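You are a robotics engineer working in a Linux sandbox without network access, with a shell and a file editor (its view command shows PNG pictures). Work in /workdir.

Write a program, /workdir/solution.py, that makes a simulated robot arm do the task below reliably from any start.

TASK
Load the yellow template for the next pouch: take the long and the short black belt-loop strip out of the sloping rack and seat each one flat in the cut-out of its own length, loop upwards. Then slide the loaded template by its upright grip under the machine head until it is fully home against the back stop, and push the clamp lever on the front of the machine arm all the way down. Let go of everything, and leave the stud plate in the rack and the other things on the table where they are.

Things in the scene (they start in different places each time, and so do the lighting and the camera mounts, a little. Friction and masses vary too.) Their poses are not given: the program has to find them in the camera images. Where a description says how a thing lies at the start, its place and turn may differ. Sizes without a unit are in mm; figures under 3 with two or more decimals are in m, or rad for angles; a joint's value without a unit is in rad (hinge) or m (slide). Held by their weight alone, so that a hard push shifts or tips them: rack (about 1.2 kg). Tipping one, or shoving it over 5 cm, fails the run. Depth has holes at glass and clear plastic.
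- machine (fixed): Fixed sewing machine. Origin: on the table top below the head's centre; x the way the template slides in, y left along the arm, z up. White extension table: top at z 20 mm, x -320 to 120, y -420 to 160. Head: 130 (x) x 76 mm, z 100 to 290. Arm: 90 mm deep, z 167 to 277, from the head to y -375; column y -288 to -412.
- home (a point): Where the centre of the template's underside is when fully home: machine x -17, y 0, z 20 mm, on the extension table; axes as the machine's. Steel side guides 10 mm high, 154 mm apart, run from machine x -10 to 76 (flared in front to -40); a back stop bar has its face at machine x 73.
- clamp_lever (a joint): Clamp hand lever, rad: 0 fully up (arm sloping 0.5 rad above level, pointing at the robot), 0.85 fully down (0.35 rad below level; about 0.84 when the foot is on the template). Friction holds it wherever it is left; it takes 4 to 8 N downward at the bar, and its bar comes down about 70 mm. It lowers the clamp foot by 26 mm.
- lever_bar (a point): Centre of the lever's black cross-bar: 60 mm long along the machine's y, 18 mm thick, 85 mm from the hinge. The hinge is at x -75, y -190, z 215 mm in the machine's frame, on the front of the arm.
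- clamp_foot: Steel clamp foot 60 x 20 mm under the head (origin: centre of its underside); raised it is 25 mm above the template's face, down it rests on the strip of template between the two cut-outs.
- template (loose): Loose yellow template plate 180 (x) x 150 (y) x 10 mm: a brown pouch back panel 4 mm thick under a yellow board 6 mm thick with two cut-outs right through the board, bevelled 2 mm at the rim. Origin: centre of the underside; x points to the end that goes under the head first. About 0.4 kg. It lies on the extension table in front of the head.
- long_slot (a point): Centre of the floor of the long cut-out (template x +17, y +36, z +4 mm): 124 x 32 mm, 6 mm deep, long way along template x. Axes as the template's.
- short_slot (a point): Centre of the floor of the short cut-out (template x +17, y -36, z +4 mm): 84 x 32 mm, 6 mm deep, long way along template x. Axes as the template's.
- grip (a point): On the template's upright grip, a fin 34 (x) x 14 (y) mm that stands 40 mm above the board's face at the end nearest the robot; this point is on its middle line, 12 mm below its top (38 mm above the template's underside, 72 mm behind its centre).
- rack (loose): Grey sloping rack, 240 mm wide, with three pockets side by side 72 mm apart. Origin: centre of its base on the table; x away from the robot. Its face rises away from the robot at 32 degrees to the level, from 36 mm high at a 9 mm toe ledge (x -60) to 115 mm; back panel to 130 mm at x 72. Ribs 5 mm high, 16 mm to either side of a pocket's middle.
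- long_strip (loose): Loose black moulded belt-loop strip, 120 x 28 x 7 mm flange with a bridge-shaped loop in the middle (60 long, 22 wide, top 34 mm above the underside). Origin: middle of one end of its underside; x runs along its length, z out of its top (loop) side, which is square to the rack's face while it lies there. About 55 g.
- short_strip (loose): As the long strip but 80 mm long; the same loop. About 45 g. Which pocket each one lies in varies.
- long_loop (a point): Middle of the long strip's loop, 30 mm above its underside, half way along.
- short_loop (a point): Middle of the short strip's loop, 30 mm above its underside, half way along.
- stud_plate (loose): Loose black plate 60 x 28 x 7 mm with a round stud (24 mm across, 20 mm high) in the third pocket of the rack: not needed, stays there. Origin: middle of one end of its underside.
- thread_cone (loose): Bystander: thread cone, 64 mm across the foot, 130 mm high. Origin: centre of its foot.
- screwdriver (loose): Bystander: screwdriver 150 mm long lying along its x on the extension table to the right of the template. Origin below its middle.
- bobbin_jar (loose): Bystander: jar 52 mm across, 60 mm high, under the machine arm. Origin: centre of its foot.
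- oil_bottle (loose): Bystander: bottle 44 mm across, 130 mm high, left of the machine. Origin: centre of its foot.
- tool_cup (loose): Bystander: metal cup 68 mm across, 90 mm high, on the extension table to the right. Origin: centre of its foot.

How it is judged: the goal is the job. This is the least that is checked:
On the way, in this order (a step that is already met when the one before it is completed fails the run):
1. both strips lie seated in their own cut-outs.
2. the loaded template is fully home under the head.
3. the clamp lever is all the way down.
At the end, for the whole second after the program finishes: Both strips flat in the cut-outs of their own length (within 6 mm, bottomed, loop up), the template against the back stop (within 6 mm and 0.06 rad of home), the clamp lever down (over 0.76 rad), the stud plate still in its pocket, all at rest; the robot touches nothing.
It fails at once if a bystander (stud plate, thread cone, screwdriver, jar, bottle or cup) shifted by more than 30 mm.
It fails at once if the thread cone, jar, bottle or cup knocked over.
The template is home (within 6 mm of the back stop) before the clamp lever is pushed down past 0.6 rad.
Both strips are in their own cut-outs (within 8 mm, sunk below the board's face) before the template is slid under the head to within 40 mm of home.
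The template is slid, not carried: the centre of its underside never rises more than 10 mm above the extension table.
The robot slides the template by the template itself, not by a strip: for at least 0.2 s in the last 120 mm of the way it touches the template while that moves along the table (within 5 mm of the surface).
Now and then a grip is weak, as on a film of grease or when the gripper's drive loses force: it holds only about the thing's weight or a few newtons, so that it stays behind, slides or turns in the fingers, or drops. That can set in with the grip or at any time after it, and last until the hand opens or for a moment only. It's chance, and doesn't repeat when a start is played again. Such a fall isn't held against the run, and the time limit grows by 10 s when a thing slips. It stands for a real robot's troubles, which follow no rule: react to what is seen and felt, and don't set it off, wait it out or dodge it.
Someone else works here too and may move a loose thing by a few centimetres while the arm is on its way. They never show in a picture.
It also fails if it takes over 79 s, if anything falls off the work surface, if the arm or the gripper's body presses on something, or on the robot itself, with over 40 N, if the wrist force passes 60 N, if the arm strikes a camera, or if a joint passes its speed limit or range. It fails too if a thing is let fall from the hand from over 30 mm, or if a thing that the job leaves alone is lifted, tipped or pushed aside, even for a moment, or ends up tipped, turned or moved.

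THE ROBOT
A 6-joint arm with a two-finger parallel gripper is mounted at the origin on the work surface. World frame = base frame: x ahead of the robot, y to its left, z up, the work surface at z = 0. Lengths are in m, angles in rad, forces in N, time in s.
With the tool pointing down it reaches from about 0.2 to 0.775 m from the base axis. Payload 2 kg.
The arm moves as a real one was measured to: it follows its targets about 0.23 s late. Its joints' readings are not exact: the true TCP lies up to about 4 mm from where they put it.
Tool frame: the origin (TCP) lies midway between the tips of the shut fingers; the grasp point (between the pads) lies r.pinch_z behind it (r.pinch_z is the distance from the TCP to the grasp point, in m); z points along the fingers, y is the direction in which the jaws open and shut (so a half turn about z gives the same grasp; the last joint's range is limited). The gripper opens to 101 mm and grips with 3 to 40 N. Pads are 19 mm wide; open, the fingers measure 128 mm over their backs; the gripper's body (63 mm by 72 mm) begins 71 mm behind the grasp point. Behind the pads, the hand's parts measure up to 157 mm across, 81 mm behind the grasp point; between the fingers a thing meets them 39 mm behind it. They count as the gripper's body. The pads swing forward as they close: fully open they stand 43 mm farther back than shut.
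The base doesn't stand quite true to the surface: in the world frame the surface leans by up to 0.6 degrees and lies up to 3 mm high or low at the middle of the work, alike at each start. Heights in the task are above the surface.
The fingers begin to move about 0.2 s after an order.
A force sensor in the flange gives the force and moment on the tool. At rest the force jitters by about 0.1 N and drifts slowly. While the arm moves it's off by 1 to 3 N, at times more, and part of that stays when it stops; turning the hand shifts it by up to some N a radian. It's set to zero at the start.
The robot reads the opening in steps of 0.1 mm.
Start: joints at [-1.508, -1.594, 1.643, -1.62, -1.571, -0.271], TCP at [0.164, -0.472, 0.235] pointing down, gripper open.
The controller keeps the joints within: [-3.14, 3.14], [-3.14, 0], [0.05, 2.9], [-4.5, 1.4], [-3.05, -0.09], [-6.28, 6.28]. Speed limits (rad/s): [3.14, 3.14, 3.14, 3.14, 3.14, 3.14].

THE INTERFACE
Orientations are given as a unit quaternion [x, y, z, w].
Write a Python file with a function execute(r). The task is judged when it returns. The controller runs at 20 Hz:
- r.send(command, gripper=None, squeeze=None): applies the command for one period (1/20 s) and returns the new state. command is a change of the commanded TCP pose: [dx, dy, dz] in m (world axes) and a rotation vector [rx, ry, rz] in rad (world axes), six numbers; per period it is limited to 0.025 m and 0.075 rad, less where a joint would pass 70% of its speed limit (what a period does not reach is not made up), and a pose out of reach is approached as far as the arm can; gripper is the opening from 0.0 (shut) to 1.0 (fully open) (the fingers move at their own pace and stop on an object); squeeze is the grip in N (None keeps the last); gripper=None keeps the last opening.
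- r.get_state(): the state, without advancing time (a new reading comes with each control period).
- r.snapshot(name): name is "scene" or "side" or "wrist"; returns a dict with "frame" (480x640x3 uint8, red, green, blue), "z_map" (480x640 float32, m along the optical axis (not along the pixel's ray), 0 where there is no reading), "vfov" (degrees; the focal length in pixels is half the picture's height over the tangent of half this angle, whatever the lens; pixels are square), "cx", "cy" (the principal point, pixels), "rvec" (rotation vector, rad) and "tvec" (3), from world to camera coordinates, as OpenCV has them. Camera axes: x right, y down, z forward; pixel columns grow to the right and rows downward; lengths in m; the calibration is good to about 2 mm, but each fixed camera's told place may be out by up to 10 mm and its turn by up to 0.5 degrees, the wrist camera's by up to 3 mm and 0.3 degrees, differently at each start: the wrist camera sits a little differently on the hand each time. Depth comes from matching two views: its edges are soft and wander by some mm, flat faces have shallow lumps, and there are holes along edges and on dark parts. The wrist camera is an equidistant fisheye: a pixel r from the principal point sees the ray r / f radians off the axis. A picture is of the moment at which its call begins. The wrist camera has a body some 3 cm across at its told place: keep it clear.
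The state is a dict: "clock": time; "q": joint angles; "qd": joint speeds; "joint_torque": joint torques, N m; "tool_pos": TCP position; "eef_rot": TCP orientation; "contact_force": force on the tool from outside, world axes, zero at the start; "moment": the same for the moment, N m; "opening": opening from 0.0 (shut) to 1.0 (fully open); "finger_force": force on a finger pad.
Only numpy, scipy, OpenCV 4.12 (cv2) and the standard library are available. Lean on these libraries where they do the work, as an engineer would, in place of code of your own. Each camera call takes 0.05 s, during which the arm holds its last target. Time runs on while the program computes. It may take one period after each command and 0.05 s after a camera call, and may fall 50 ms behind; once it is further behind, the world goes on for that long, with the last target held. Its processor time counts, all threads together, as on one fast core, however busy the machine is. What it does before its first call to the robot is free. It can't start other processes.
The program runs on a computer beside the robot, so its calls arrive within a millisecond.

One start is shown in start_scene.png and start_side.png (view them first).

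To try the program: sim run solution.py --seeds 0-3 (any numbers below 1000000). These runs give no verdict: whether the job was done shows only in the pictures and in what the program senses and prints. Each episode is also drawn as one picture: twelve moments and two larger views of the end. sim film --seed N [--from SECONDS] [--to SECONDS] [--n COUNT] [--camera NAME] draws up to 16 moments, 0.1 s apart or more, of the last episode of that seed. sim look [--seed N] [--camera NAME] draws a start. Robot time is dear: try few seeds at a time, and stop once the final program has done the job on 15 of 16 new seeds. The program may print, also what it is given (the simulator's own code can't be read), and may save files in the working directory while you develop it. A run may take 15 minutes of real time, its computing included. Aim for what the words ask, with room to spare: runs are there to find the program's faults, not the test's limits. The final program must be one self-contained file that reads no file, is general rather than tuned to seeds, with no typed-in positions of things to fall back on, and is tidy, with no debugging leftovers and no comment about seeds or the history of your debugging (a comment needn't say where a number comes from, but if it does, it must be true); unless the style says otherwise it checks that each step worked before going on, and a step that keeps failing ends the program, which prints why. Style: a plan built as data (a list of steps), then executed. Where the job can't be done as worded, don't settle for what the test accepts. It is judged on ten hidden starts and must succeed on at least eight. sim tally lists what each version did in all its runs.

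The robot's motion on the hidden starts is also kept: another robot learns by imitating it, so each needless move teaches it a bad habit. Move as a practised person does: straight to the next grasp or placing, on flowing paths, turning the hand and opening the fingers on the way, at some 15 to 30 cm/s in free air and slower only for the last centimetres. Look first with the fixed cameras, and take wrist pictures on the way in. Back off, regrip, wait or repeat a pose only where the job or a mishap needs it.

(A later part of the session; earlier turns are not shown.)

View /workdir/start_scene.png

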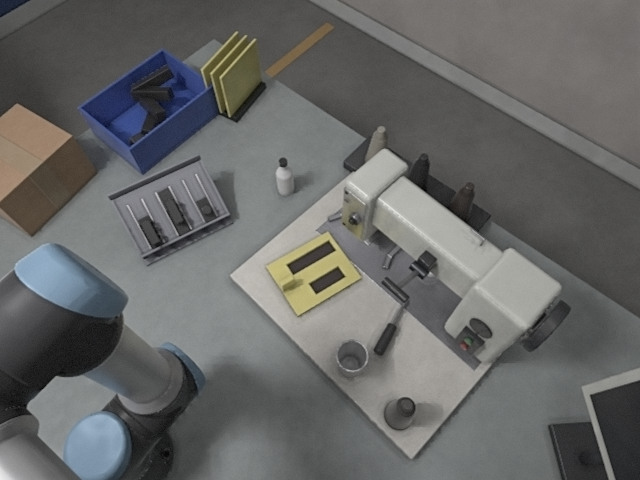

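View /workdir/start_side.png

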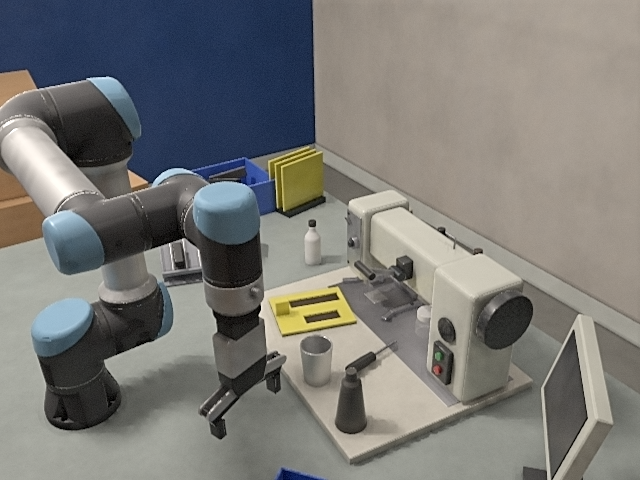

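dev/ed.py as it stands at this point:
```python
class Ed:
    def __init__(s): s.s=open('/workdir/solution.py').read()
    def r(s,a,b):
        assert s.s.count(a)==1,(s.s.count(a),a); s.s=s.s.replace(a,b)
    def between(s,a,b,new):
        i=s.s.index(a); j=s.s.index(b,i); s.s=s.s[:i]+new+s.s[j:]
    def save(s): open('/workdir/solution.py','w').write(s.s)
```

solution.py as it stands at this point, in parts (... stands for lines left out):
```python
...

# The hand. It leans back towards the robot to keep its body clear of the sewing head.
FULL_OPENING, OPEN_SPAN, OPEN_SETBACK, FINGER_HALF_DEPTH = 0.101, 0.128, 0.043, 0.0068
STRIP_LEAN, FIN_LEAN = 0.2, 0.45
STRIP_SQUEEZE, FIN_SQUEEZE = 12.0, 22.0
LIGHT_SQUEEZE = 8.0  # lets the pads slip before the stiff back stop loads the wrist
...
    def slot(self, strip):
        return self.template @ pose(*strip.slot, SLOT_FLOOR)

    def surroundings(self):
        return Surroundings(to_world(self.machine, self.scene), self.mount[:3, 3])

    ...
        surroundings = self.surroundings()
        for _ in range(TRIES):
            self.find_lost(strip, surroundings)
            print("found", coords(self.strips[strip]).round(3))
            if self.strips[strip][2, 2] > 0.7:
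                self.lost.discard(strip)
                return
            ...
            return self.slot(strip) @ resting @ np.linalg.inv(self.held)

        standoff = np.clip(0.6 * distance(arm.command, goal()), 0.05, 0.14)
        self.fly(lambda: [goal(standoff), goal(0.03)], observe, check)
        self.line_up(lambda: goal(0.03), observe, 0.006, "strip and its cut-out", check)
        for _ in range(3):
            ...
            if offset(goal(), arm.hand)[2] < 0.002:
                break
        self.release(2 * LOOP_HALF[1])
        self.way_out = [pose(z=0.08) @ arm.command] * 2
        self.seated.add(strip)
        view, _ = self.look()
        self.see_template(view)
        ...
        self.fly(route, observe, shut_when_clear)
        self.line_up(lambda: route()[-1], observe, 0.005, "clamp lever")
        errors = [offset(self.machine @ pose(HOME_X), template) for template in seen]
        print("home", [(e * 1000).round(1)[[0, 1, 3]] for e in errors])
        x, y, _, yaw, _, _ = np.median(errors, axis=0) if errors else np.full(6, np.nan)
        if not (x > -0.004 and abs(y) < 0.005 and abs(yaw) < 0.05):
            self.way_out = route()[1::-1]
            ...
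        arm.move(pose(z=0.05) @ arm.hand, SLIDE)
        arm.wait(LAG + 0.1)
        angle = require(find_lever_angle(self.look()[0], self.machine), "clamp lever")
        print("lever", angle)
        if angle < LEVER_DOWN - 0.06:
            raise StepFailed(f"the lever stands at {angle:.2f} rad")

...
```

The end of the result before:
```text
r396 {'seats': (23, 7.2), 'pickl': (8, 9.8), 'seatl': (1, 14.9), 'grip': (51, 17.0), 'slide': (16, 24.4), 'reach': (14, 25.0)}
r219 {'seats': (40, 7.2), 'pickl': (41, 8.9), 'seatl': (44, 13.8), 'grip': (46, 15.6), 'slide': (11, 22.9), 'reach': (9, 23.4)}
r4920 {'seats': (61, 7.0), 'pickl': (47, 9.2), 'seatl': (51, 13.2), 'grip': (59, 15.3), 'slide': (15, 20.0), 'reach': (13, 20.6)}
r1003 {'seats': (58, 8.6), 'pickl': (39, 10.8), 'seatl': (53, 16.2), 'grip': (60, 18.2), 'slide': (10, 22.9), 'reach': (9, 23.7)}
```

```bash
cd /workdir/dev; python3 - <<'E'
from ed import Ed
e=Ed()
e.r('STRIP_LEAN, FIN_LEAN = 0.2, 0.45','STRIP_LEAN, FIN_LEAN = 0.2, 0.5')
e.r('''        self.fly(lambda: [goal(standoff), goal(0.03)], observe, check)''','''        self.fly(lambda: [self.off_head(goal(standoff), standoff / 3), goal(0.03)], observe, check)''')
e.r('''        self.way_out = [pose(z=0.08) @ arm.command] * 2
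''','''        lifted = pose(z=0.08) @ arm.command
        self.way_out = [lifted, self.off_head(lifted, 0.06)]
''')
e.r('''    def surroundings(self):''','''    def off_head(self, frame, by):
        """The frame moved away from the machine's front, for paths that pass the head's corner."""
        return pose(*-by * self.machine[:3, 0]) @ frame

    def surroundings(self):''')
e.r('''            print("found", coords(self.strips[strip]).round(3))\n''','')
e.r('''        print("home", [(e * 1000).round(1)[[0, 1, 3]] for e in errors])\n''','')
e.r('''        print("lever", angle)\n''','')
e.save()
E
cd ..; cat solution.py | sed -n '1,66p;286,800p'
```

```bash
cd /workdir; sed -n '800,$p' solution.py; awk 'length>120' solution.py | wc -l
```

```text
"""Load two belt-loop strips into the template, slide it under the sewing head and close the clamp.

The scene camera gives rough poses; wrist pictures taken on the way in refine them by fitting models
of the parts. PLAN, at the end, lists the steps. Each step checks its result, and a failed check sends
the plan back to the step that can mend it. Lengths are in m, angles in rad, forces in N.
"""
import collections
import dataclasses
import functools
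import itertools

import cv2
import numpy as np
from scipy import ndimage
from scipy.interpolate import BPoly
from scipy.optimize import least_squares
from scipy.spatial import cKDTree
from scipy.spatial.transform import Rotation

cv2.setNumThreads(1)


@dataclasses.dataclass(frozen=True)
class Strip:
    """A kind of strip. Its frame is at the middle of its underside, x along it, z out of the loop."""
    name: str
    half: tuple  # half length and half width of the flange
    slot: tuple  # centre of its cut-out in the template's frame


SHORT = Strip("short strip", (0.040, 0.014), (0.017, -0.036))
LONG = Strip("long strip", (0.060, 0.014), (0.017, 0.036))
STRIPS = (SHORT, LONG)
FLANGE_TOP, LOOP_TOP, LOOP_WALL, LOOP_HALF = 0.007, 0.034, 0.007, (0.030, 0.011)
SIDE_ROLL = np.pi / 2 + np.arctan2(0.003, LOOP_TOP - FLANGE_TOP)  # a strip that lies on its side

# The rack.
RACK_SLOPE, RACK_TOE, POCKET_PITCH = np.radians(32), 0.036, 0.072

# The template, in its own frame.
BOARD_HALF, BOARD_TOP = (0.090, 0.075), 0.010
SLOT_FLOOR, SLOT_PLAY, BEVEL = 0.004, 0.002, 0.002
FIN, FIN_WIDTH = (-0.072, 0.0, 0.038), 0.014

# The machine, in its own frame.
TABLE_TOP, TABLE_FRONT, TABLE_LEFT = 0.020, -0.320, 0.160
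HOME_X, GUIDE_MOUTH = -0.017, -0.040
HINGE, LEVER_LENGTH, BAR_RADIUS = (-0.075, -0.190, 0.215), 0.085, 0.009
LEVER_RISE, LEVER_DOWN = 0.5, 0.84

# The hand. It leans back towards the robot to keep its body clear of the sewing head.
FULL_OPENING, OPEN_SPAN, OPEN_SETBACK, FINGER_HALF_DEPTH = 0.101, 0.128, 0.043, 0.0068
STRIP_LEAN, FIN_LEAN = 0.2, 0.5
STRIP_SQUEEZE, FIN_SQUEEZE = 12.0, 22.0
LIGHT_SQUEEZE = 8.0  # lets the pads slip before the stiff back stop loads the wrist
FINGER_PLAY = 0.022  # how much wider than a part the fingers open

# Motion.
PERIOD, SMOOTHING, LAG = 0.05, 4, 0.25
TRAVEL, SLIDE, CAREFUL, TOUCH, CREEP = 0.28, 0.15, 0.08, 0.03, 0.01
ACCELERATION, BRAKING = 0.8, 0.45
MAX_STEP, MAX_JOINT_STEP = 0.016, 0.08  # per period; small enough for the controller to take in full
LINKS = ((0.1625, 0, -np.pi / 2), (0, 0.425, 0), (0, 0.3922, 0),  # Denavit-Hartenberg d, a, alpha
         (0.1333, 0, -np.pi / 2), (0.0997, 0, np.pi / 2), (0, 0, 0))
TURN_RADIUS = 0.25  # a turn counts as a move of its angle times this
LOOK_INTERVAL, LOOK_RANGE = 0.4, 0.2
    return (np.abs(x) < half[0] + margin) & (np.abs(y) < half[1] + margin)

# ---------------------------------------------------------------- finding things

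def wrist_camera_error(view, hand):
    """The shift, in the hand's frame, that makes the camera see the open fingers where they are."""
    ys, zs = np.arange(-0.075, 0.075, 0.00025), np.arange(0.03, 0.062, 0.00025)
    plane = np.roll(grid(ys, zs, -FINGER_HALF_DEPTH), 1, axis=2)
    picture = view.read(view.brightness, to_world(hand, plane))
    slope = np.gradient(picture[:, zs > 0.052].mean(axis=1))
    right = ys[np.where(ys < -0.056, slope, 0).argmin()]
    left = ys[np.where(ys > 0.056, slope, 0).argmax()]
    fingers = (np.abs(ys - right - 0.006) < 0.003) | (np.abs(ys - left + 0.006) < 0.003)
    tips = zs[np.gradient(picture[fingers].mean(axis=0)).argmin()]
    eye = to_local(hand, view.eye)
    seen = np.array([-FINGER_HALF_DEPTH, (left + right) / 2, tips])
    error = np.array([-FINGER_HALF_DEPTH, 0, OPEN_SETBACK]) - eye - (seen - eye) * OPEN_SPAN / (left - right)
    return error if np.abs(error).max() < 0.006 else np.zeros(3)


def level(view):
    """Correct a fixed camera's pose so that it sees the work surface at z = 0."""
    points = view.cloud(4).reshape(-1, 3)
    points = points[(np.abs(points[:, 2]) < 0.025) & (np.hypot(points[:, 0], points[:, 1]) < 0.8)]
    surface = plane_frame(points, pose(z=np.median(points[:, 2])), (0.008, 0.005, 0.003))
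    view.frame = np.linalg.inv(surface) @ view.frame


def spot_plate(view, mask, height):
    """The largest level patch of the mask: its points and its rectangle's frame, x roughly ahead."""
    cloud = view.cloud()
    patches = blobs(despeckle(mask & (np.abs(cloud[..., 2] - height) < 0.01), 5), 500)
    if not patches:
        return None, None
    points = cloud[patches[0]]
    (x, y), _, angle = cv2.minAreaRect(points[:, :2].astype(np.float32))
    return points, pose(x, y, yaw=(np.radians(angle) + np.pi / 4) % (np.pi / 2) - np.pi / 4)


def spot_machine(view):
    """The machine's rough pose, from the front part of its extension table, which stands free."""
    points, frame = spot_plate(view, True, TABLE_TOP + 0.002)
    if frame is not None:
        front = to_local(frame, points)[:, 0].min()
        points, frame = spot_plate(view, to_local(frame, view.cloud())[..., 0] < front + 0.3, TABLE_TOP + 0.002)
    if frame is None:
        return None
    local = to_local(frame, points)
    return frame @ pose(np.percentile(local[:, 0], 0.2) - TABLE_FRONT, np.percentile(local[:, 1], 99.8) - TABLE_LEFT)


def find_machine(view, guess):
    """Fit the front and left edges of the extension table; None unless both are well seen."""
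    counts = []

    def measure(frame, reach):
        def raised(points):
            return np.tanh((to_local(frame, view.surface(points))[..., 2] - TABLE_TOP / 2) / 0.004)

        eye = to_local(frame, view.eye)
        front_z = TABLE_TOP / 2 if eye[0] < TABLE_FRONT else TABLE_TOP
        left_z = TABLE_TOP / 2 if eye[1] > TABLE_LEFT else TABLE_TOP
        edges = (edge((TABLE_FRONT, -0.3, front_z), (TABLE_FRONT, TABLE_LEFT - 0.01, front_z), (-1, 0, 0)),
                 edge((TABLE_FRONT + 0.01, TABLE_LEFT, left_z), (0, TABLE_LEFT, left_z), (0, 1, 0)))
        gaps = [edge_gaps(view, frame, e, raised, 0.3, reach) for e in edges]
        counts[:] = [len(gap[2]) for gap in gaps]
        top = grid(np.linspace(TABLE_FRONT + 0.015, -0.06, 9), np.linspace(-0.2, TABLE_LEFT - 0.015, 12), TABLE_TOP)
        return gaps + [face_gaps(view, frame, top, min(reach, 0.008))]

    frame, support = fit(guess, measure, [0.02, 0.02, 0.01, 0.01, 0.01, 0.02], (0.022, 0.008, 0.004))
    return frame if min(counts) >= 25 and support >= 50 else None


def find_template(view, guess, loaded=()):
    """Search for the yellow board round a guess and fit it; None if it is not well seen."""
    def evidence(points):
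        points = to_world(guess, points + [0, 0, BOARD_TOP])
        overshoot = view.overshoot(points)
        yellow = view.read(view.yellowness, points) > 0.16 * view.read(view.brightness, points)
        return np.where(yellow, 1, -1) * (overshoot > -0.025)

    def pattern(x, y):
        board = inside(x, y, BOARD_HALF)
        for strip in STRIPS:
            board &= ~inside(x - strip.slot[0], y - strip.slot[1], strip.half, SLOT_PLAY)
        return 2.0 * board - inside(x, y, BOARD_HALF, 0.012)

    def measure(frame, reach):
        eye = to_local(frame, view.eye)
        edges = [outline((0, 0), BOARD_HALF, eye, BOARD_TOP, SLOT_FLOOR)]
        edges += [outline(strip.slot, np.add(strip.half, SLOT_PLAY), eye, BOARD_TOP - BEVEL, SLOT_FLOOR, hole=True)
                  for strip in STRIPS if strip not in loaded]
        face = grid(np.linspace(-0.08, 0.08, 17), [-0.064, 0.0, 0.064], BOARD_TOP)
        return [edge_gaps(view, frame, np.concatenate(edges), functools.partial(view.read, view.yellowness), 5, reach),
                face_gaps(view, frame, face, 1.5 * reach)]

    frame, score = search(guess, evidence, pattern, 0.135, (0.07, 0.07), np.linspace(-0.36, 0.36, 13), 0.004)
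    if score < 0.3:
        return None
    frame, support = fit(frame, measure, [0.02, 0.02, 0.01, 0.005, 0.005, 0.1], (0.01, 0.004, 0.002))
    return frame if support >= 60 else None


def find_rack_face(view, near=None):
    """The frame of the rack's sloping face: origin at the middle of its toe, x up the slope."""
    cloud = view.cloud(2).astype(np.float32)
    known = np.isfinite(cloud[..., 2])
    blur = 2.0 if view.fisheye else 1.0
    weight = cv2.GaussianBlur(known.astype(np.float32), (0, 0), blur)
    smooth = cv2.GaussianBlur(np.nan_to_num(cloud), (0, 0), blur) / np.maximum(weight, 1e-3)[..., None]
    normal = np.cross(np.gradient(smooth, axis=0), np.gradient(smooth, axis=1))
    normal /= np.linalg.norm(normal, axis=2, keepdims=True) + 1e-12
    slope = np.arccos(np.clip(normal[..., 2], -1, 1))
    region = known if near is None else np.linalg.norm(cloud[..., :2] - near[:2, 3], axis=2) < 0.24
    red, _, blue = cv2.split(view.rgb[::2, ::2].astype(np.float32))
    grey = region & (np.abs(blue - red) < 0.3 * blue) & (cloud[..., 2] > 0.03) & (cloud[..., 2] < 0.125)
    patches = blobs(despeckle(grey & (np.abs(slope - RACK_SLOPE) < 0.2)), 150)
    floor = cloud[region & (np.abs(cloud[..., 2]) < 0.014) & (slope < 0.2)][::3]
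    if not patches or len(floor) < 100:
        return None
    floor = plane_frame(floor, pose(z=np.median(floor[:, 2])), (0.005, 0.003))
    points, normal = cloud[patches[0]], np.median(normal[patches[0]], axis=0)
    face = pose(*np.median(points, axis=0), np.arctan2(-normal[1], -normal[0]), RACK_SLOPE)
    face = face @ pose(z=np.median(to_local(face, points)[:, 2]))
    face = plane_frame(cloud[grey & (np.linalg.norm(cloud - face[:3, 3], axis=2) < 0.13)], face, (0.005, 0.003, 0.003))
    if face is None or floor is None:
        return None
    across = np.cross(face[:3, 2], floor[:3, 2])
    across /= np.linalg.norm(across)
    face[:3, :2] = np.c_[np.cross(across, face[:3, 2]), across]
    local = to_local(face, cloud)
    on_face = blobs(despeckle(grey & (np.abs(local[..., 2] - 0.002) < 0.007)), 150)
    if not on_face:
        return None
    face = face @ pose(y=np.percentile(local[on_face[0]][:, 1], [1, 99]).mean())
    return face @ pose(x=(RACK_TOE - offset(floor, face)[2]) / np.sin(RACK_SLOPE))


def sort_pockets(view, face):
    """Each strip's rough pose: the stud is the least bulky, and the long loop sits highest."""
    xs, ys = np.arange(0.005, 0.11, 0.003), np.arange(-36, 37) * POCKET_PITCH / 24
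    heights = to_local(face, view.surface(to_world(face, grid(xs, ys, LOOP_TOP))))[..., 2]
    bulk = ndimage.uniform_filter1d(np.nan_to_num(heights - 0.012).clip(0, 0.025), 5, axis=1) + 1e-9
    columns = max(([i, i + 24, i + 48] for i in range(25)), key=lambda trio: bulk[:, trio].sum())
    loops = sorted(columns, key=lambda i: bulk[:, i].sum())[1:]
    loops.sort(key=lambda i: np.average(xs, weights=bulk[:, i]))
    return {strip: face @ pose(strip.half[0], ys[i]) for strip, i in zip((SHORT, LONG), loops)}


def find_loop(view, ground, span, yaws):
    """Search for the loop of an upright strip on the frame's xy plane. Returns its frame and score."""
    def evidence(points):
        height = to_local(ground, view.surface(to_world(ground, points + [0, 0, LOOP_TOP])))[..., 2] - LOOP_TOP
        return 1.0 * (np.abs(height) < 0.006) - 1.0 * (height < -0.008)

    def pattern(x, y):
        return 2.0 * inside(x, y, LOOP_HALF) - inside(x, y, LOOP_HALF, 0.007)

    return search(ground, evidence, pattern, 0.042, span, yaws, 0.0015)


@functools.lru_cache
def strip_model(strip):
    """A strip as four blocks: their corners, face samples (point, normal), edge samples (point, two normals)."""
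    blocks = np.array([[(-strip.half[0], -strip.half[1], 0), (*strip.half, FLANGE_TOP)],
                       [(-LOOP_HALF[0], -LOOP_HALF[1], LOOP_TOP - LOOP_WALL), (*LOOP_HALF, LOOP_TOP)],
                       [(-LOOP_HALF[0], -LOOP_HALF[1], FLANGE_TOP), (LOOP_WALL - LOOP_HALF[0], LOOP_HALF[1], LOOP_TOP)],
                       [(LOOP_HALF[0] - LOOP_WALL, -LOOP_HALF[1], FLANGE_TOP), (*LOOP_HALF, LOOP_TOP)]])
    faces, edges = [], []
    for low, high in blocks:
        for sides in itertools.product((-1, 0, 1), repeat=3):
            normals = [side * axis for side, axis in zip(sides, np.eye(3)) if side]
            if len(normals) in (1, 2):
                ticks = [[b if side > 0 else a] if side else np.linspace(a + 0.004, b - 0.004, max(int((b - a) / 0.004) - 1, 1))
                         for side, a, b in zip(sides, low, high)]
                (faces if len(normals) == 1 else edges).extend([point, *normals] for point in itertools.product(*ticks))
    return blocks, np.array(faces), np.array(edges)


def depth_of_blocks(blocks, eye, points):
    """Like View.overshoot, for a model: how far beyond each point its line of sight meets a block."""
    distance = np.linalg.norm(points - eye, axis=1)
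    crossings = (blocks[:, :, None] - eye) / ((points - eye) / distance[:, None] + 1e-12)
    enter, leave = crossings.min(axis=1).max(axis=2), crossings.max(axis=1).min(axis=2)
    return np.where(enter < leave, enter, np.inf).min(axis=0) - distance


def strip_in_sight(strip, eye, step=0.015):
    """The face samples that an eye in the strip's frame sees, and the edge samples with a depth step behind."""
    blocks, faces, edges = strip_model(strip)
    sight = faces[:, 0] - eye
    facing = -(sight * faces[:, 1]).sum(axis=1) > 0.4 * np.linalg.norm(sight, axis=1)
    faces = faces[facing]
    faces = faces[depth_of_blocks(blocks, eye, faces[:, 0]) > -0.001]
    edges = edges[np.einsum("nk,njk->nj", edges[:, 0] - eye, edges[:, 1:]).prod(axis=1) < 0]
    point, along = edges[:, 0], np.cross(edges[:, 1], edges[:, 2])
    outward = np.cross(point - eye, along)
    outward /= np.linalg.norm(outward, axis=1, keepdims=True)
    outward *= np.sign((outward * (edges[:, 1] + edges[:, 2])).sum(axis=1, keepdims=True))
    clear = depth_of_blocks(blocks, eye, point + 0.001 * outward) > step
    return faces, np.stack([point, outward, along], axis=1)[clear]


def fit_strip(view, strip, guess, freedom, reaches=(0.006, 0.003, 0.002)):
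    """Fit a strip's faces and outline. Returns its frame and the share of its faces that agree."""
    def nearness(points):
        return -np.nan_to_num(view.overshoot(points), nan=0.015).clip(0, 0.03)

    def darkness(points):
        return -view.read(view.brightness, points)

    def measure(frame, reach):
        faces, edges = strip_in_sight(strip, to_local(frame, view.eye))
        return [face_gaps(view, frame, faces[:, None, 0], 1.5 * reach, faces[:, 1]),
                edge_gaps(view, frame, edges, nearness, 0.004, reach),
                edge_gaps(view, frame, edges, darkness, 25, reach)]

    frame, _ = fit(guess, measure, freedom, reaches)
    return frame, strip_match(view, strip, frame[None])[0]


def place_all(frames, points):
    return points @ frames[:, :3, :3].transpose(0, 2, 1) + frames[:, None, :3, 3]


def strip_match(view, strip, frames):
    """How well depth bears out a strip at each of some frames that are seen from about the same side."""
    faces, edges = strip_in_sight(strip, to_local(frames[len(frames) // 2], view.eye))
    on = view.overshoot(place_all(frames, faces[:, 0]))
    beside = view.overshoot(place_all(frames, edges[:, 0] + 0.005 * edges[:, 1]))
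    return (np.abs(on) < 0.004).mean(axis=1) - (on > 0.008).mean(axis=1) - (np.abs(beside) < 0.003).mean(axis=1)


def strip_likeness(view, strip, frames):
    """Like strip_match, but it also asks for a dark outline, which tells a strip from other things."""
    faces, edges = strip_in_sight(strip, to_local(frames[len(frames) // 2], view.eye), step=1.0)
    on = view.overshoot(place_all(frames, faces[::3, 0]))
    inner, outer = (view.read(view.brightness, place_all(frames, edges[:, 0] + side * edges[:, 1]))
                    for side in (-0.0025, 0.0025))
    return (np.abs(on) < 0.005).mean(axis=1) * (outer > 1.25 * inner).mean(axis=1)


def best_placing(rate, turn, origins):
    """The best rating, and its frame, among frames turned like `turn` at the given origins."""
    frames = np.tile(turn, (len(origins), 1, 1))
    frames[:, :3, 3] = origins
    ratings = rate(frames)
    return ratings.max(), frames[ratings.argmax()]


def underhang(strip, frame):
    """How far a strip turned like `frame` reaches below its own origin."""
    corners = np.array([corner for block in strip_model(strip)[0] for corner in itertools.product(*block.T)])
    return -(corners @ frame[2, :3]).min()


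def settle_strip(view, strip, frame, turn):
    """Refine the frame of an upright strip that may be turned this much; None if it is not borne out."""
    frame, match = fit_strip(view, strip, frame, [0.005, 0.003, 0.005, turn, turn, turn])
    return frame if match > 0.45 else None


def find_standing_strip(view, strip, guess):
    """Find an upright strip near a guess and in the same plane; None if it is not well seen."""
    frame, score = find_loop(view, guess, (0.04, 0.04), np.linspace(-0.3, 0.3, 11))
    return settle_strip(view, strip, frame, 0.05) if score > 0.55 else None


def find_racked_strip(view, strip, face, guess):
    """Find the strip in any pocket, nearest the guess first: its loop is half its length from the toe."""
    for pockets in (0, 1, -1, 2, -2):
        pocket = face @ pose(strip.half[0], offset(face, guess)[1] + pockets * POCKET_PITCH)
        frame, score = find_loop(view, pocket, (0.025, 0.04), [0.0])
        if score > 0.6 and abs(offset(pocket, frame)[0]) < 0.01:
            return settle_strip(view, strip, frame, 0.003)
    return None


def find_held_strip(view, strip, guess):
    """Fit the strip between the fingers, where it can slide or turn about y; None if it is not there."""
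    freedom = [0.005, 0.0001, 0.005, 0.0002, 0.1, 0.0002]
    frame, match = fit_strip(view, strip, guess, freedom)
    if match < 0.65:
        shifts = grid(np.linspace(-0.02, 0.02, 9), np.linspace(-0.015, 0.005, 5), 0.0).reshape(-1, 3)[:, [0, 2, 1]]
        turned = (guess @ pose(z=LOOP_TOP, lean=lean) @ pose(z=-LOOP_TOP) for lean in np.linspace(-0.72, 0.72, 13))
        rate = functools.partial(strip_match, view, strip)
        _, start = max((best_placing(rate, turn, to_world(turn, shifts)) for turn in turned), key=lambda b: b[0])
        frame, match = max((frame, match), fit_strip(view, strip, start, freedom), key=lambda f: f[1])
    return frame if match > 0.4 else None


def over_rack(rack_face, points):
    local = to_local(rack_face, points)
    return inside(local[..., 0] - 0.07, local[..., 1], (0.085, 0.13))


def find_lumps(view, centre, rack_face, surroundings, cell=0.004, reach=0.2):
    """Things round `centre` that stand out and are new, or dark on the rack: the ground points under each."""
    ticks = np.arange(-reach, reach, cell)
    cells = grid(centre[0] + ticks, centre[1] + ticks, np.nan)
    points = view.cloud().reshape(-1, 3)
    points = points[(np.abs(points[:, :2] - centre[:2]) < reach - cell).all(axis=1) & (points[:, 2] < 0.14)]
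    index = np.rint((points[:, :2] - cells[0, 0, :2]) / cell).astype(int)
    np.fmax.at(cells[..., 2], tuple(index.T), points[:, 2])
    unseen = np.isnan(cells[..., 2])
    cells[..., 2] = cells[..., 2][tuple(ndimage.distance_transform_edt(unseen, return_indices=True)[1])]
    dark = view.read(view.brightness, cells) < 0.75 * np.median(view.brightness)
    odd = np.where(over_rack(rack_face, cells), dark, surroundings.is_new(cells))
    ground = ndimage.grey_opening(cells[..., 2], 12)
    lumps = ndimage.binary_dilation(odd & ~unseen & (cells[..., 2] > ground + 0.011))
    cells[..., 2] = ground
    return [cells[lump] for lump in blobs(lumps, 60)]


def find_fallen_strip(view, strip, lumps, rack_face, other):
    """The strip, lying any way up, that one of the lumps is most like; None if none is like enough."""
    rate = functools.partial(strip_likeness, view, strip)
    body = pose(z=LOOP_TOP / 2)
    best = 0.0, None
    for lump in lumps:
        middle = np.median(lump, axis=0)
        if over_rack(rack_face, middle):
            ground, enough = rack_face @ pose(z=0.002), 0.5
        elif middle[2] < TABLE_TOP + BOARD_TOP + 0.015:
            ground, enough = pose(z=middle[2]), 0.25
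        else:
            continue
        spots = to_local(ground, lump[::1 + len(lump) // 250]) * [1, 1, 0]
        starts = []
        for roll, yaw in itertools.product((0, SIDE_ROLL, -SIDE_ROLL, np.pi), np.arange(0, np.pi, np.pi / 16)):
            rest = pose(yaw=yaw, roll=roll)
            origins = spots + [0, 0, underhang(strip, rest)]
            starts.append(best_placing(rate, ground @ rest, to_world(ground, origins)))
        for _, start in sorted(starts, key=lambda start: -start[0])[:8]:
            freedom = [0.01, 0.01, 0.01, 0.1, 0.1, 0.15]
            frame, match = fit_strip(view, strip, start, freedom, (0.008, 0.005, 0.003, 0.002))
            lying = np.linalg.inv(ground) @ frame
            sunk = lying[2, 3] - underhang(strip, lying) < -0.012
            likeness = rate(frame[None])[0]
            plausible = match > 0.3 and not sunk and distance(frame @ body, other @ body) > 0.03
            if plausible and likeness > enough and likeness + match > best[0]:
                best = likeness + match, frame
    return best[1]


def lever_bar(machine, angle):
    """The centre of the lever's bar at a lever angle, with the machine's axes."""
    rise = LEVER_RISE - angle
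    return machine @ pose(HINGE[0] - LEVER_LENGTH * np.cos(rise), HINGE[1], HINGE[2] + LEVER_LENGTH * np.sin(rise))


def find_lever_angle(view, machine):
    """The lever's angle, from the depth of its bar on either side of the stem; None if it is not seen."""
    angles = np.arange(-0.1, 1.0, 0.02)
    along = np.array([(0, side * y, 0) for side in (-1, 1) for y in np.linspace(0.01, 0.025, 6)])
    axes = np.array([to_world(lever_bar(machine, angle), along) for angle in angles])
    misses = np.linalg.norm(view.surface(axes) - axes, axis=2) - BAR_RADIUS
    agreement = np.nan_to_num(np.exp(-(misses / 0.004) ** 2) * (view.overshoot(axes) < 0)).mean(axis=1)
    if agreement.max() < 0.3:
        return None
    return np.average(angles, weights=agreement * (agreement > 0.6 * agreement.max()))

# ---------------------------------------------------------------- the arm

def jacobian(joints, tcp):
    """The TCP's velocity and the hand's rate of turn per unit speed of each joint."""
    frame, columns = np.eye(4), []
    for angle, (d, a, alpha) in zip(joints, LINKS):
        axis = frame[:3, 2]
        columns.append(np.r_[np.cross(axis, tcp - frame[:3, 3]), axis])
        frame = frame @ pose(a * np.cos(angle), a * np.sin(angle), d, yaw=angle, roll=alpha)
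    return np.array(columns).T


class Arm:
    """Moves the hand along smooth curves.

    The hand's frame is the tool's turned half round about y: z runs back along the fingers and the
    wrist camera sits at -x, so a hand at pose(..., yaw=0, lean=0) points down with the camera behind it.
    """

    def __init__(self, robot):
        self.robot = robot
        self.state = robot.get_state()
        self.opening, self.squeeze = None, None
        self.command = self.hand
        self.halt(self.command)

    @property
    def hand(self):
        frame = pose(*self.state["tool_pos"])
        frame[:3, :3] = Rotation.from_quat(self.state["eef_rot"]).as_matrix() @ np.diag([-1, 1, -1])
        return frame

    @property
    def lead(self):
        """The point on the path that the command, and behind it the hand, is following."""
        return pose(*self.trail[-1])

    @property
    def gap(self):
        return self.state["opening"] * FULL_OPENING

    @property
    def force(self):
        return np.asarray(self.state["contact_force"])

    def set_fingers(self, gap, squeeze=None):
        self.opening, self.squeeze = gap / FULL_OPENING, squeeze

    def halt(self, at):
        """Abandon the move under way and stop at the given frame."""
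        self.trail = collections.deque([coords(at)] * SMOOTHING, SMOOTHING)
        self.speed = 0.0

    def tick(self, lead=None):
        """One control period: head for the mean of the last few lead points, within the speed limits."""
        self.trail.append(self.trail[-1] if lead is None else lead)
        now, aim = coords(self.command), np.mean(self.trail, axis=0)
        twist = self.twist_to(pose(*aim))
        joints = np.asarray(self.state["q"]) + LAG * np.asarray(self.state["qd"])
        joint_step = np.linalg.lstsq(jacobian(joints, self.command[:3, 3]), twist, rcond=None)[0]
        excess = max(1.0, np.linalg.norm(twist[:3]) / MAX_STEP, TURN_RADIUS * np.linalg.norm(twist[3:]) / MAX_STEP,
                     np.abs(joint_step).max() / MAX_JOINT_STEP)
        target = pose(*now + (aim - now) / excess)
        self.state = self.robot.send(self.twist_to(target), gripper=self.opening, squeeze=self.squeeze)
        self.command = target
        self.speed /= excess ** 0.25

    def twist_to(self, target):
        turn = Rotation.from_matrix(target[:3, :3] @ self.command[:3, :3].T).as_rotvec()
        return np.r_[target[:3, 3] - self.command[:3, 3], turn]

    def resync(self):
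        """At rest and unloaded: if the controller has dropped part of a command, adopt the hand's true pose."""
        if distance(self.hand, self.command) > 0.002:
            self.command = self.hand
            self.halt(self.command)

    def sweep(self, route, speed, arrive=0.0, stop=None):
        """Follow the Bezier curve through the control frames route(), which may change on the way.

        Returns True as soon as stop() does, and False at the curve's end, passed at speed `arrive`.
        """
        start, progress = self.trail[-1], 0.0
        while progress < 1:
            curve = BPoly(np.array([start] + [coords(frame) for frame in route()])[:, None], [0, 1])
            ahead = np.linspace(progress, 1, 60)
            steps = np.diff(curve(ahead), axis=0)
            lengths = np.maximum(np.linalg.norm(steps[:, :3], axis=1), TURN_RADIUS * np.linalg.norm(steps[:, 3:], axis=1))
            distance = np.r_[0, np.cumsum(lengths)]
            self.speed = min(speed, self.speed + ACCELERATION * PERIOD,
                             np.sqrt(arrive ** 2 + 2 * BRAKING * distance[-1]))
            travel = self.speed * PERIOD
            progress = 1.0 if travel >= distance[-1] else np.interp(travel, distance, ahead)
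            self.tick(curve(progress))
            if stop and stop():
                return True
        self.speed = min(self.speed, arrive)
        return False

    def move(self, goal, speed, arrive=0.0, stop=None):
        return self.sweep(lambda: [goal], speed, arrive, stop)

    def wait(self, seconds, stop=None):
        """Let the move under way run out. Returns True as soon as stop() does."""
        self.speed = 0.0
        for _ in range(round(seconds / PERIOD)):
            self.tick()
            if stop and stop():
                return True
        return False

# ---------------------------------------------------------------- standing a fallen strip up

class Surroundings:
    """What stood where, and what space was free, when the scene camera looked at the start."""

    def __init__(self, points, camera):
        points = points[np.hypot(points[:, 0], points[:, 1]) > 0.3]
        self.points = points
        self.surfaces = cKDTree(points)
        self.obstacles = cKDTree(points[points[:, 2] > 0.045])
        self.spheres = np.array([(*camera, 0.022), (0, 0.04, 0.07, 0.03), (0, -0.04, 0.07, 0.03)]
                                + [(0, 0, z, 0.045) for z in np.arange(0.1, 0.35, 0.04)])

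    def is_new(self, points):
        return self.surfaces.query(points, distance_upper_bound=0.02)[0] > 0.009

    def admits(self, hand):
        """Whether the hand and its camera can come straight down to this frame, with the wrist in range."""
        centres = to_world(hand, self.spheres[:, :3]) + np.outer(np.arange(0, 0.13, 0.03), [0, 0, 1])[:, None]
        room = np.minimum(self.obstacles.query(centres)[0], centres[..., 2] - 0.01)
        return (room > self.spheres[:, 3]).all() and -2.2 < coords(hand)[3] < 2.9

    def bare_spots(self, near):
        """Points of the work surface within easy reach and with room all round, close to `near`."""
        height, radius = np.abs(self.points[:, 2]), np.hypot(self.points[:, 0], self.points[:, 1])
        spots = self.points[(height < 0.012) & (radius > 0.36) & (radius < 0.6)][::3]
        spots = spots[cKDTree(self.points[self.points[:, 2] > 0.02, :2]).query(spots[:, :2])[0] > 0.085]
        return spots[np.argsort(np.linalg.norm(spots - near, axis=1))[:100:3]]


def plan_turn(strip, frame, hand, surroundings, spots, fumbles):
    """The shortest way to turn a fallen strip towards upright: (width gripped, grasp, release), or None.

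    On its side it is gripped across the loop's ends and let go leaning so little that it falls upright;
    where the hand has no room to tilt for that, it is first just moved into the open. Upside down it
    is gripped across the flange and let go leaning so much that it falls on its side.
    Each fumbled grasp moves the first choice on to the next kind of grip.
    """
    if frame[2, 2] < -0.7:
        ways = [(2 * strip.half[1], pose(z=0.012, roll=np.pi), np.pi - 0.7)]
    else:
        frame = frame if frame[2, 1] > 0 else frame @ pose(yaw=np.pi)
```

```text
        frame = frame if frame[2, 1] > 0 else frame @ pose(yaw=np.pi)
        endways = pose(z=-0.01, yaw=np.pi / 2)
        ways = [(2 * LOOP_HALF[0], pose(0, -0.003, 0.021, roll=0.35 - np.pi / 2) @ endways, 0.45),
                (LOOP_TOP, pose(0, -0.004, LOOP_TOP / 2, roll=-np.pi / 2), SIDE_ROLL),
                (2 * LOOP_HALF[0], pose(0, -0.003, 0.021, roll=-SIDE_ROLL) @ endways, SIDE_ROLL)]
    first = fumbles % len(ways)

    def effort(turn):
        stops = np.array([coords(stop) for stop in (hand, *turn[1:])])
        return np.linalg.norm(np.diff(stops[:, :4] * [1, 1, 1, TURN_RADIUS], axis=0), axis=1).sum()

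    for width, grip, roll in ways[first:] + ways[:first]:
        lift = underhang(strip, pose(roll=roll))
        grips = [grip for grip in (grip, grip @ pose(yaw=np.pi)) if surroundings.admits(frame @ grip)]
        turns = [(width, frame @ grip, pose(x, y, z + lift, np.arctan2(y, x) + flip, roll=roll) @ grip)
                 for grip, (x, y, z), flip in itertools.product(grips, spots, (0, np.pi))]
        for turn in sorted(turns, key=effort):
            if surroundings.admits(turn[2]):
                return turn
    return None

# ---------------------------------------------------------------- the job

class StepFailed(Exception):
    """A step's check did not pass. `resume` names a step to go back to, if not the usual one."""

    def __init__(self, reason, resume=None):
        super().__init__(reason)
        self.resume = resume


def require(found, what):
    if found is None:
        raise StepFailed(f"cannot see the {what}")
    return found


def facing_out(frame):
    """A strip is the same end for end: the one of its two frames whose x points away from the robot."""
    return frame if frame[:2, 0] @ frame[:2, 3] > 0 else frame @ pose(yaw=np.pi)


class Job:
    """The plan's steps, and what is known so far about where things are."""

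    def __init__(self, robot):
        self.robot = robot
        self.arm = Arm(robot)
        self.mount = self.camera_error = None
        self.machine = self.template = self.rack_face = None
        self.scene = None  # the scene camera's points, in the machine's frame
        self.strips = {}  # where each strip was last seen
        self.racked, self.seated, self.lost = set(STRIPS), set(), set()
        self.carrying = None  # the strip in the fingers
        self.held = None  # the frame of what the fingers hold, in the hand's frame
        self.fumbles = 0  # grasps of a fallen strip that have failed in a row
        self.way_out = []  # control frames that lead the next move clear of the last place

    # ------------------------------------------------------------ shared skills

    def look(self):
        """A wrist picture, and the hand's frame at that moment."""
        view = View(self.robot.snapshot("wrist"), fisheye=True)
        hand = view.frame @ np.linalg.inv(self.mount)
        view.frame[:3, 3] += hand[:3, :3] @ self.camera_error
        return view, hand

    def see_template(self, view):
        """Update the template's and, where its table's edges show, the machine's frame."""
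        template = find_template(view, self.template, self.seated)
        if template is not None:
            self.template = template
            self.strips.update({strip: self.slot(strip) for strip in self.seated})
        machine = find_machine(view, self.machine)
        if machine is not None:
            self.machine = machine
        return template is not None

    def slot(self, strip):
        return self.template @ pose(*strip.slot, SLOT_FLOOR)

    def off_head(self, frame, by):
        """The frame moved away from the machine's front, for paths that pass the head's corner."""
        return pose(*-by * self.machine[:3, 0]) @ frame

    def surroundings(self):
        return Surroundings(to_world(self.machine, self.scene), self.mount[:3, 3])

    def watcher(self, observe, goal, check=None):
        """A stop function for Arm.sweep that calls observe() now and then once the hand nears goal()."""
        due = self.arm.state["clock"] + LOOK_INTERVAL

        def watch():
            nonlocal due
            if self.arm.state["clock"] >= due and distance(self.arm.hand, goal()) < LOOK_RANGE:
                observe()
                due = self.arm.state["clock"] + LOOK_INTERVAL
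            return check and check()
        return watch

    def fly(self, route, observe, check=None):
        """Leave the last place and follow route() at travelling speed while observe() updates it."""
        way_out, self.way_out = self.way_out, []
        self.arm.sweep(lambda: way_out + route(), TRAVEL, CAREFUL, self.watcher(observe, lambda: route()[-1], check))

    def line_up(self, goal, observe, tolerance, what, check=None):
        """Confirm with a picture that the hand is heading for goal(); if not, correct it and look again."""
        for _ in range(3):
            if observe() and distance(self.arm.lead, goal()) < tolerance:
                return
            self.arm.move(goal(), SLIDE, stop=check)
            self.arm.wait(LAG, check)
        raise StepFailed(f"cannot get a steady view of the {what}")

    def feeler(self, direction, limit):
        """A stop function that is true once the force against `direction` has grown by `limit`."""
        start = self.arm.force
        return lambda: (start - self.arm.force) @ direction > limit

    def lower_onto(self, grasp, observe, what):
        """Bring the open fingers down round a part at grasp(); back off if it moves or they land on it."""
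        arm, aim = self.arm, grasp()
        bump = self.feeler(-aim[:3, 2], 12.0)
        watch = self.watcher(observe, grasp, lambda: bump() or distance(aim, grasp()) > 0.008)
        if arm.sweep(lambda: [grasp()], CAREFUL, stop=watch) or arm.wait(LAG, bump):
            arm.halt(arm.hand)
            arm.move(arm.hand @ pose(z=0.04), SLIDE)
            raise StepFailed(f"the {what} was not where the fingers came down")

    def touch_down(self, goal):
        """Lower the hand slowly to `goal`, stopping early if what it carries meets something."""
        arm, touch = self.arm, self.feeler(np.array([0, 0, -1]), 7.0)
        if arm.move(goal, TOUCH, stop=touch) or arm.wait(LAG + 0.1, touch):
            arm.halt(arm.hand)

    def close_on(self, width, squeeze, what):
        """Close the fingers, and make sure that they hold a part of this width firmly."""
        arm = self.arm
        for _ in range(2):
            arm.set_fingers(0.0, squeeze)
            arm.wait(0.9, lambda: arm.gap < width + 0.002)
            arm.wait(2 * PERIOD)
            fits = abs(arm.gap - width) < 0.003
            if fits and arm.state["finger_force"] > 0.4 * squeeze:
                arm.resync()
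                return
            self.release(width)
            if not fits:
                break
        raise StepFailed(f"no firm grip on the {what}")

    def release(self, width, play=FINGER_PLAY):
        self.carrying = None
        self.arm.set_fingers(width + play)
        self.arm.wait(0.8, lambda: self.arm.gap > width + play / 2)

    def check_carried(self, width):
        """Keep track of the carried strip, and fail the step if the fingers have closed on nothing."""
        strip = self.carrying
        if self.arm.gap < width - 0.005:
            rise = self.arm.hand[2, 3] + 0.015 - self.arm.command[2, 3]
            self.arm.halt(pose(z=max(rise, 0.0)) @ self.arm.command)
            self.carrying = None
            self.lost.add(strip)
            raise StepFailed(f"the {strip.name} slipped out of the fingers")
        self.strips[strip] = self.arm.hand @ self.held

    def is_seated(self, strip):
        error = offset(self.slot(strip), self.strips[strip])
        return error[2] < 0.0018 and np.abs(error[:3]).max() < 0.006 and np.abs(error[4:]).max() < 0.1

    def check_seat(self, view, strip):
        """Fail the step if the picture shows that the strip is not in its seat."""
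        loop = to_world(self.slot(strip), grid(np.linspace(-0.025, 0.025, 9), [-0.007, 0.0, 0.007], LOOP_TOP))
        if (view.overshoot(loop) < -0.025).mean() > 0.25:  # hidden by a finger or by the head
            return
        freedom = [0.005, 0.005, 0.005, 0.02, 0.05, 0.02]
        self.strips[strip], match = fit_strip(view, strip, self.slot(strip), freedom)
        if match < 0.4:
            self.lost.add(strip)
        if strip in self.lost or not self.is_seated(strip):
            self.seated.discard(strip)
            raise StepFailed(f"the {strip.name} does not lie flat in its cut-out", resume=f"pick the {strip.name}")

    # ------------------------------------------------------------ after a mishap

    def recover(self, strip):
        """Find a lost strip, and stand it up if it has fallen over."""
        surroundings = self.surroundings()
        for _ in range(TRIES):
            self.find_lost(strip, surroundings)
            if self.strips[strip][2, 2] > 0.7:
                self.lost.discard(strip)
                return
            self.turn_over(strip, surroundings)
        raise StepFailed(f"the {strip.name} will not stand up")

    def find_lost(self, strip, surroundings):
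        """Look for a strip round the place where it was last seen: from here first, then from above it."""
        arm, last = self.arm, self.strips[strip]
        other = LONG if strip is SHORT else SHORT
        above = pose(*last[:2, 3], 0.18, np.arctan2(last[1, 3], last[0, 3]), STRIP_LEAN / 2)
        arm.set_fingers(max(arm.opening * FULL_OPENING, 2 * LOOP_HALF[1] + FINGER_PLAY))
        lookouts = [above @ pose(-0.04), above @ pose(-0.1), above @ pose(-0.02, 0.07)]
        for lookout in lookouts if self.way_out else [arm.command] + lookouts:
            self.fly(lambda: [lookout], lambda: None)
            arm.wait(2 * LAG)
            view, _ = self.look()
            self.see_template(view)
            face = find_rack_face(view, self.rack_face)
            found = None if face is None else find_racked_strip(view, strip, face, self.rack_face)
            (self.racked.discard if found is None else self.racked.add)(strip)
            if found is None:
                found = find_standing_strip(view, strip, self.slot(strip) @ pose(z=0.003))
            if found is None:
                lumps = find_lumps(view, last[:3, 3], self.rack_face, surroundings)
                found = find_fallen_strip(view, strip, lumps, self.rack_face, self.strips[other])
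            if found is not None:
                break
        self.strips[strip] = facing_out(require(found, f"lost {strip.name}"))

    def turn_over(self, strip, surroundings):
        """Pick up a fallen strip and set it down on a bare spot, a quarter turn nearer to upright."""
        arm = self.arm
        spots = surroundings.bare_spots((self.rack_face[:3, 3] + self.template[:3, 3]) / 2)
        turn = plan_turn(strip, self.strips[strip], arm.command, surroundings, spots, self.fumbles)
        if turn is None:
            raise StepFailed(f"the hand has no room to reach the fallen {strip.name}")
        width, planned, release = turn
        grip, up = np.linalg.inv(self.strips[strip]) @ planned, pose(z=0.14)

        def observe():
            found, match = fit_strip(self.look()[0], strip, self.strips[strip], [0.005, 0.005, 0.005, 0.02, 0.02, 0.02])
            if match > 0.25:
                self.strips[strip] = found
            return match > 0.25

        def grasp(height=0.0):
            return self.strips[strip] @ grip @ pose(z=height)

        self.fumbles += 1
        arm.set_fingers(width + FINGER_PLAY)
        self.fly(lambda: [up @ planned, up @ planned, grasp(0.04)], lambda: None)
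        self.line_up(lambda: grasp(0.04), observe, 0.006, f"fallen {strip.name}")
        self.lower_onto(grasp, lambda: None, strip.name)
        self.close_on(width, STRIP_SQUEEZE, strip.name)
        self.fumbles = 0
        self.carrying, self.held = strip, np.linalg.inv(grip)
        arm.sweep(lambda: [up @ planned, up @ release, pose(z=0.01) @ release], TRAVEL, TOUCH,
                  functools.partial(self.check_carried, width))
        self.touch_down(release)
        self.check_carried(width)
        self.release(width)
        self.way_out = [arm.command @ pose(z=0.1)] * 2

    # ------------------------------------------------------------ steps

    def survey(self):
        """Find everything with the scene camera, and check the wrist camera against the fingers."""
        wrist = View(self.robot.snapshot("wrist"), fisheye=True)
        self.mount = np.linalg.inv(self.arm.hand) @ wrist.frame
        self.camera_error = wrist_camera_error(wrist, self.arm.hand)
        view = View(self.robot.snapshot("scene"), fisheye=False)
        level(view)
        self.machine = require(find_machine(view, require(spot_machine(view), "machine")), "machine's table edges")
        _, board = spot_plate(view, view.yellowness > 0.16 * view.brightness, TABLE_TOP + BOARD_TOP)
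        self.template = require(find_template(view, require(board, "template") @ pose(z=TABLE_TOP)), "template")
        self.rack_face = require(find_rack_face(view), "rack")
        self.strips = sort_pockets(view, self.rack_face)
        self.scene = to_local(self.machine, view.cloud(2).reshape(-1, 3))

    def pick(self, strip):
        """Grip a strip by its loop, in the rack or wherever a mishap left it."""
        if strip in self.lost:
            self.recover(strip)
            if self.is_seated(strip):
                self.seated.add(strip)
        if strip in self.seated or strip is self.carrying:
            return

        def observe():
            view, _ = self.look()
            if strip in self.racked:
                face = find_rack_face(view, self.strips[strip])
                if face is None:
                    return False
                self.rack_face = face
                found = find_racked_strip(view, strip, face, self.strips[strip])
            else:
                found = find_standing_strip(view, strip, self.strips[strip])
            if found is not None:
                self.strips[strip] = found
            return found is not None

        def grasp(height=0.0):
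            return self.strips[strip] @ pose(z=0.014 + height, lean=STRIP_LEAN)

        if strip not in self.racked and not self.surroundings().admits(grasp()):
            raise StepFailed(f"the hand has no room to reach the {strip.name}")
        self.arm.set_fingers(2 * LOOP_HALF[1] + FINGER_PLAY)
        expected = self.strips[strip]
        standoff = np.clip(distance(self.arm.command, grasp()), 0.045, 0.14)
        try:
            self.fly(lambda: [grasp(standoff), grasp(0.045)], observe)
            self.line_up(lambda: grasp(0.045), observe, 0.006, strip.name)
            self.lower_onto(grasp, observe, strip.name)
            self.close_on(2 * LOOP_HALF[1], STRIP_SQUEEZE, strip.name)
        except StepFailed:
            self.lost.add(strip)
            raise
        if strip in self.racked:
            self.racked.discard(strip)
            for other in self.racked:
                self.strips[other] = self.strips[strip] @ np.linalg.inv(expected) @ self.strips[other]
        self.carrying, self.held = strip, np.linalg.inv(grasp()) @ self.strips[strip]
        self.way_out = [grasp(0.08), pose(z=0.04) @ grasp(0.08)]

    def seat(self, strip):
        """Carry the strip to its cut-out, lower it to the floor, let go and see that it lies flat."""
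        if strip in self.seated:
            return
        arm = self.arm
        check = functools.partial(self.check_carried, 2 * LOOP_HALF[1])

        def observe():
            view, hand = self.look()
            found = find_held_strip(view, strip, hand @ self.held)
            if found is not None:
                self.held = np.linalg.inv(hand) @ found
            return self.see_template(view) and found is not None

        def goal(height=0.0):
            """The hand's frame for the strip this far above its seat, level if the hand may lean so."""
            lean = -coords(self.held)[4]
            tilt = np.clip(lean, 0.05, 0.8) - lean
            resting = pose(z=height + strip.half[0] * abs(np.sin(tilt)), lean=tilt)
            return self.slot(strip) @ resting @ np.linalg.inv(self.held)

        standoff = np.clip(0.6 * distance(arm.command, goal()), 0.05, 0.14)
        self.fly(lambda: [self.off_head(goal(standoff), standoff / 3), goal(0.03)], observe, check)
        self.line_up(lambda: goal(0.03), observe, 0.006, "strip and its cut-out", check)
        for _ in range(3):
            arm.move(goal(0.01), CAREFUL, TOUCH, check)
            self.line_up(lambda: goal(0.01), observe, 0.002, "strip and its cut-out", check)
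            self.touch_down(goal())
            check()
            if offset(goal(), arm.hand)[2] < 0.002:
                break
        self.release(2 * LOOP_HALF[1])
        lifted = pose(z=0.08) @ arm.command
        self.way_out = [lifted, self.off_head(lifted, 0.06)]
        self.seated.add(strip)
        view, _ = self.look()
        self.see_template(view)
        self.check_seat(view, strip)

    def grip_template(self):
        """Take the template by its fin, and see that both strips are still seated."""
        arm = self.arm

        def grasp(height=0.0):
            return self.template @ pose(*FIN, lean=FIN_LEAN) @ pose(z=height - self.robot.pinch_z)

        def observe():
            views.append(self.look()[0])
            return self.see_template(views[-1])

        views = []
        arm.set_fingers(FIN_WIDTH + FINGER_PLAY)
        standoff = np.clip(distance(arm.command, grasp()), 0.04, 0.07)
        self.fly(lambda: [grasp(standoff), grasp(0.04)], observe)
        self.line_up(lambda: grasp(0.04), observe, 0.006, "template")
        if offset(self.machine, self.template)[0] + BOARD_HALF[0] < GUIDE_MOUTH:  # strips still within reach
            for strip in STRIPS:
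                self.check_seat(views[-1], strip)
        self.lower_onto(grasp, observe, "template's grip")
        self.close_on(FIN_WIDTH, FIN_SQUEEZE, "template's grip")
        self.held = np.linalg.inv(grasp()) @ self.template

    def slide_home(self):
        """Square the template up in front of the guides and slide it in until the back stop is felt."""
        arm = self.arm
        grip = self.held

        def give_up(reason):
            arm.halt(arm.hand)
            self.template = arm.hand @ self.held
            self.release(FIN_WIDTH, play=0.005)  # no wider: the fingers may be between the loops
            arm.move(arm.command @ pose(z=0.045), SLIDE)
            arm.wait(LAG)
            self.see_template(self.look()[0])
            raise StepFailed(reason)

        def observe():
            view, hand = self.look()
            template = find_template(view, hand @ self.held, self.seated)
            if template is not None:
                self.held = np.linalg.inv(hand) @ template

        def check():
            if arm.gap < FIN_WIDTH - 0.004 or arm.state["finger_force"] < 2.0 or distance(grip, self.held) > 0.008:
                give_up("the grip on the template gave way")
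            if np.linalg.norm(arm.force - free) > 25.0:
                give_up("the template jammed")

        def goal(x):
            """The hand's frame for the template square on the machine's middle line, in its own plane."""
            slip = offset(grip, self.held)
            square = self.machine @ pose(x, 0, z, 0, lean, roll)
            return square @ np.linalg.inv(grip @ pose(slip[0], slip[1], yaw=slip[3]))

        free = arm.force
        x, y, z, yaw, lean, roll = offset(self.machine, arm.command @ grip)
        if abs(y) + BOARD_HALF[0] * abs(yaw) > 0.006:
            x = min(x, GUIDE_MOUTH - BOARD_HALF[0] - 0.02)
        near = max(x, HOME_X - 0.003)
        stations = [x, x, x, x + 0.5 * (near - x), near]
        watch = self.watcher(observe, lambda: arm.hand, check)
        arm.sweep(lambda: [goal(station) for station in stations], SLIDE, CREEP, watch)
        arm.set_fingers(0.0, LIGHT_SQUEEZE)
        stop = self.feeler(self.machine[:3, 0], 5.0)
        felt = arm.move(goal(HOME_X + 0.008), CREEP, stop=stop) or arm.wait(LAG, stop)
        if not felt:
            give_up("the back stop was not felt")
        arm.halt(arm.hand)
        self.template = arm.hand @ self.held
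        self.release(FIN_WIDTH)
        self.way_out = [arm.command @ pose(z=0.12)]

    def over_lever(self, angle, height=0.0):
        """The hand's frame with the shut fingertips on the bar, which rolls under them as it goes down."""
        return lever_bar(self.machine, angle) @ pose(BAR_RADIUS * (LEVER_DOWN / 2 - angle), 0, BAR_RADIUS + height)

    def reach_lever(self):
        """Rise to just above the lever's bar, seeing on the way that the template stayed home."""
        arm = self.arm
        seen = []

        def observe():
            view, _ = self.look()
            if self.see_template(view):
                seen.append(self.template)
            return find_lever_angle(view, self.machine) is not None

        def shut_when_clear():
            if offset(self.machine, arm.hand)[2] > 0.1:
                arm.set_fingers(0.0, STRIP_SQUEEZE)

        def route():
            beside = self.over_lever(0, 0.06) @ pose(-0.05, 0.15, lean=0.2)
            return [beside, self.over_lever(0, 0.09), self.over_lever(0, 0.025)]

        self.fly(route, observe, shut_when_clear)
        self.line_up(lambda: route()[-1], observe, 0.005, "clamp lever")
        errors = [offset(self.machine @ pose(HOME_X), template) for template in seen]
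        x, y, _, yaw, _, _ = np.median(errors, axis=0) if errors else np.full(6, np.nan)
        if not (x > -0.004 and abs(y) < 0.005 and abs(yaw) < 0.05):
            self.way_out = route()[1::-1]
            raise StepFailed("the template was not seen to be home")

    def press_lever(self):
        """Push the bar down along its arc until it stops, lift off and see that it is down."""
        arm = self.arm
        down = -self.machine[:3, 2]
        top, middle, nearly = (self.over_lever(angle) for angle in np.linspace(0, LEVER_DOWN - 0.06, 3))
        middle[:3, 3] += middle[:3, 3] - (top[:3, 3] + nearly[:3, 3]) / 2
        jam = self.feeler(down, 18.0)
        stopped = arm.move(top, CAREFUL, CAREFUL, jam) or arm.sweep(lambda: [middle, nearly], CAREFUL, CREEP, jam)
        stop = self.feeler(down, 7.0)
        if stopped or arm.move(self.over_lever(LEVER_DOWN + 0.08), CREEP, stop=stop) or arm.wait(LAG, stop):
            arm.halt(arm.hand)
        arm.move(pose(z=0.05) @ arm.hand, SLIDE)
        arm.wait(LAG + 0.1)
        angle = require(find_lever_angle(self.look()[0], self.machine), "clamp lever")
        if angle < LEVER_DOWN - 0.06:
            raise StepFailed(f"the lever stands at {angle:.2f} rad")

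# ---------------------------------------------------------------- the plan

Step = collections.namedtuple("Step", "name action arguments back_to", defaults=((), None))

PLAN = [
    Step("survey the scene", Job.survey),
    Step("pick the short strip", Job.pick, (SHORT,)),
    Step("seat the short strip", Job.seat, (SHORT,), back_to="pick the short strip"),
    Step("pick the long strip", Job.pick, (LONG,)),
    Step("seat the long strip", Job.seat, (LONG,), back_to="pick the long strip"),
    Step("grip the template", Job.grip_template),
    Step("slide the template home", Job.slide_home, back_to="grip the template"),
    Step("reach the lever", Job.reach_lever, back_to="grip the template"),
    Step("press the lever", Job.press_lever),
]


def execute(r):
    job = Job(r)
    names = [step.name for step in PLAN]
    failures = collections.Counter()
    index = 0
    while index < len(PLAN):
        step = PLAN[index]
        try:
            step.action(job, *step.arguments)
            index += 1
        except StepFailed as failure:
            failures[step.name] += 1
            print(f"Could not {step.name}: {failure}.")
            if failures[step.name] == TRIES:
                print(f"Stopping: that step failed {TRIES} times.")
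                return
            index = names.index(failure.resume or step.back_to or step.name)
    print("Done: both strips seated, template home, lever down.")
2
```

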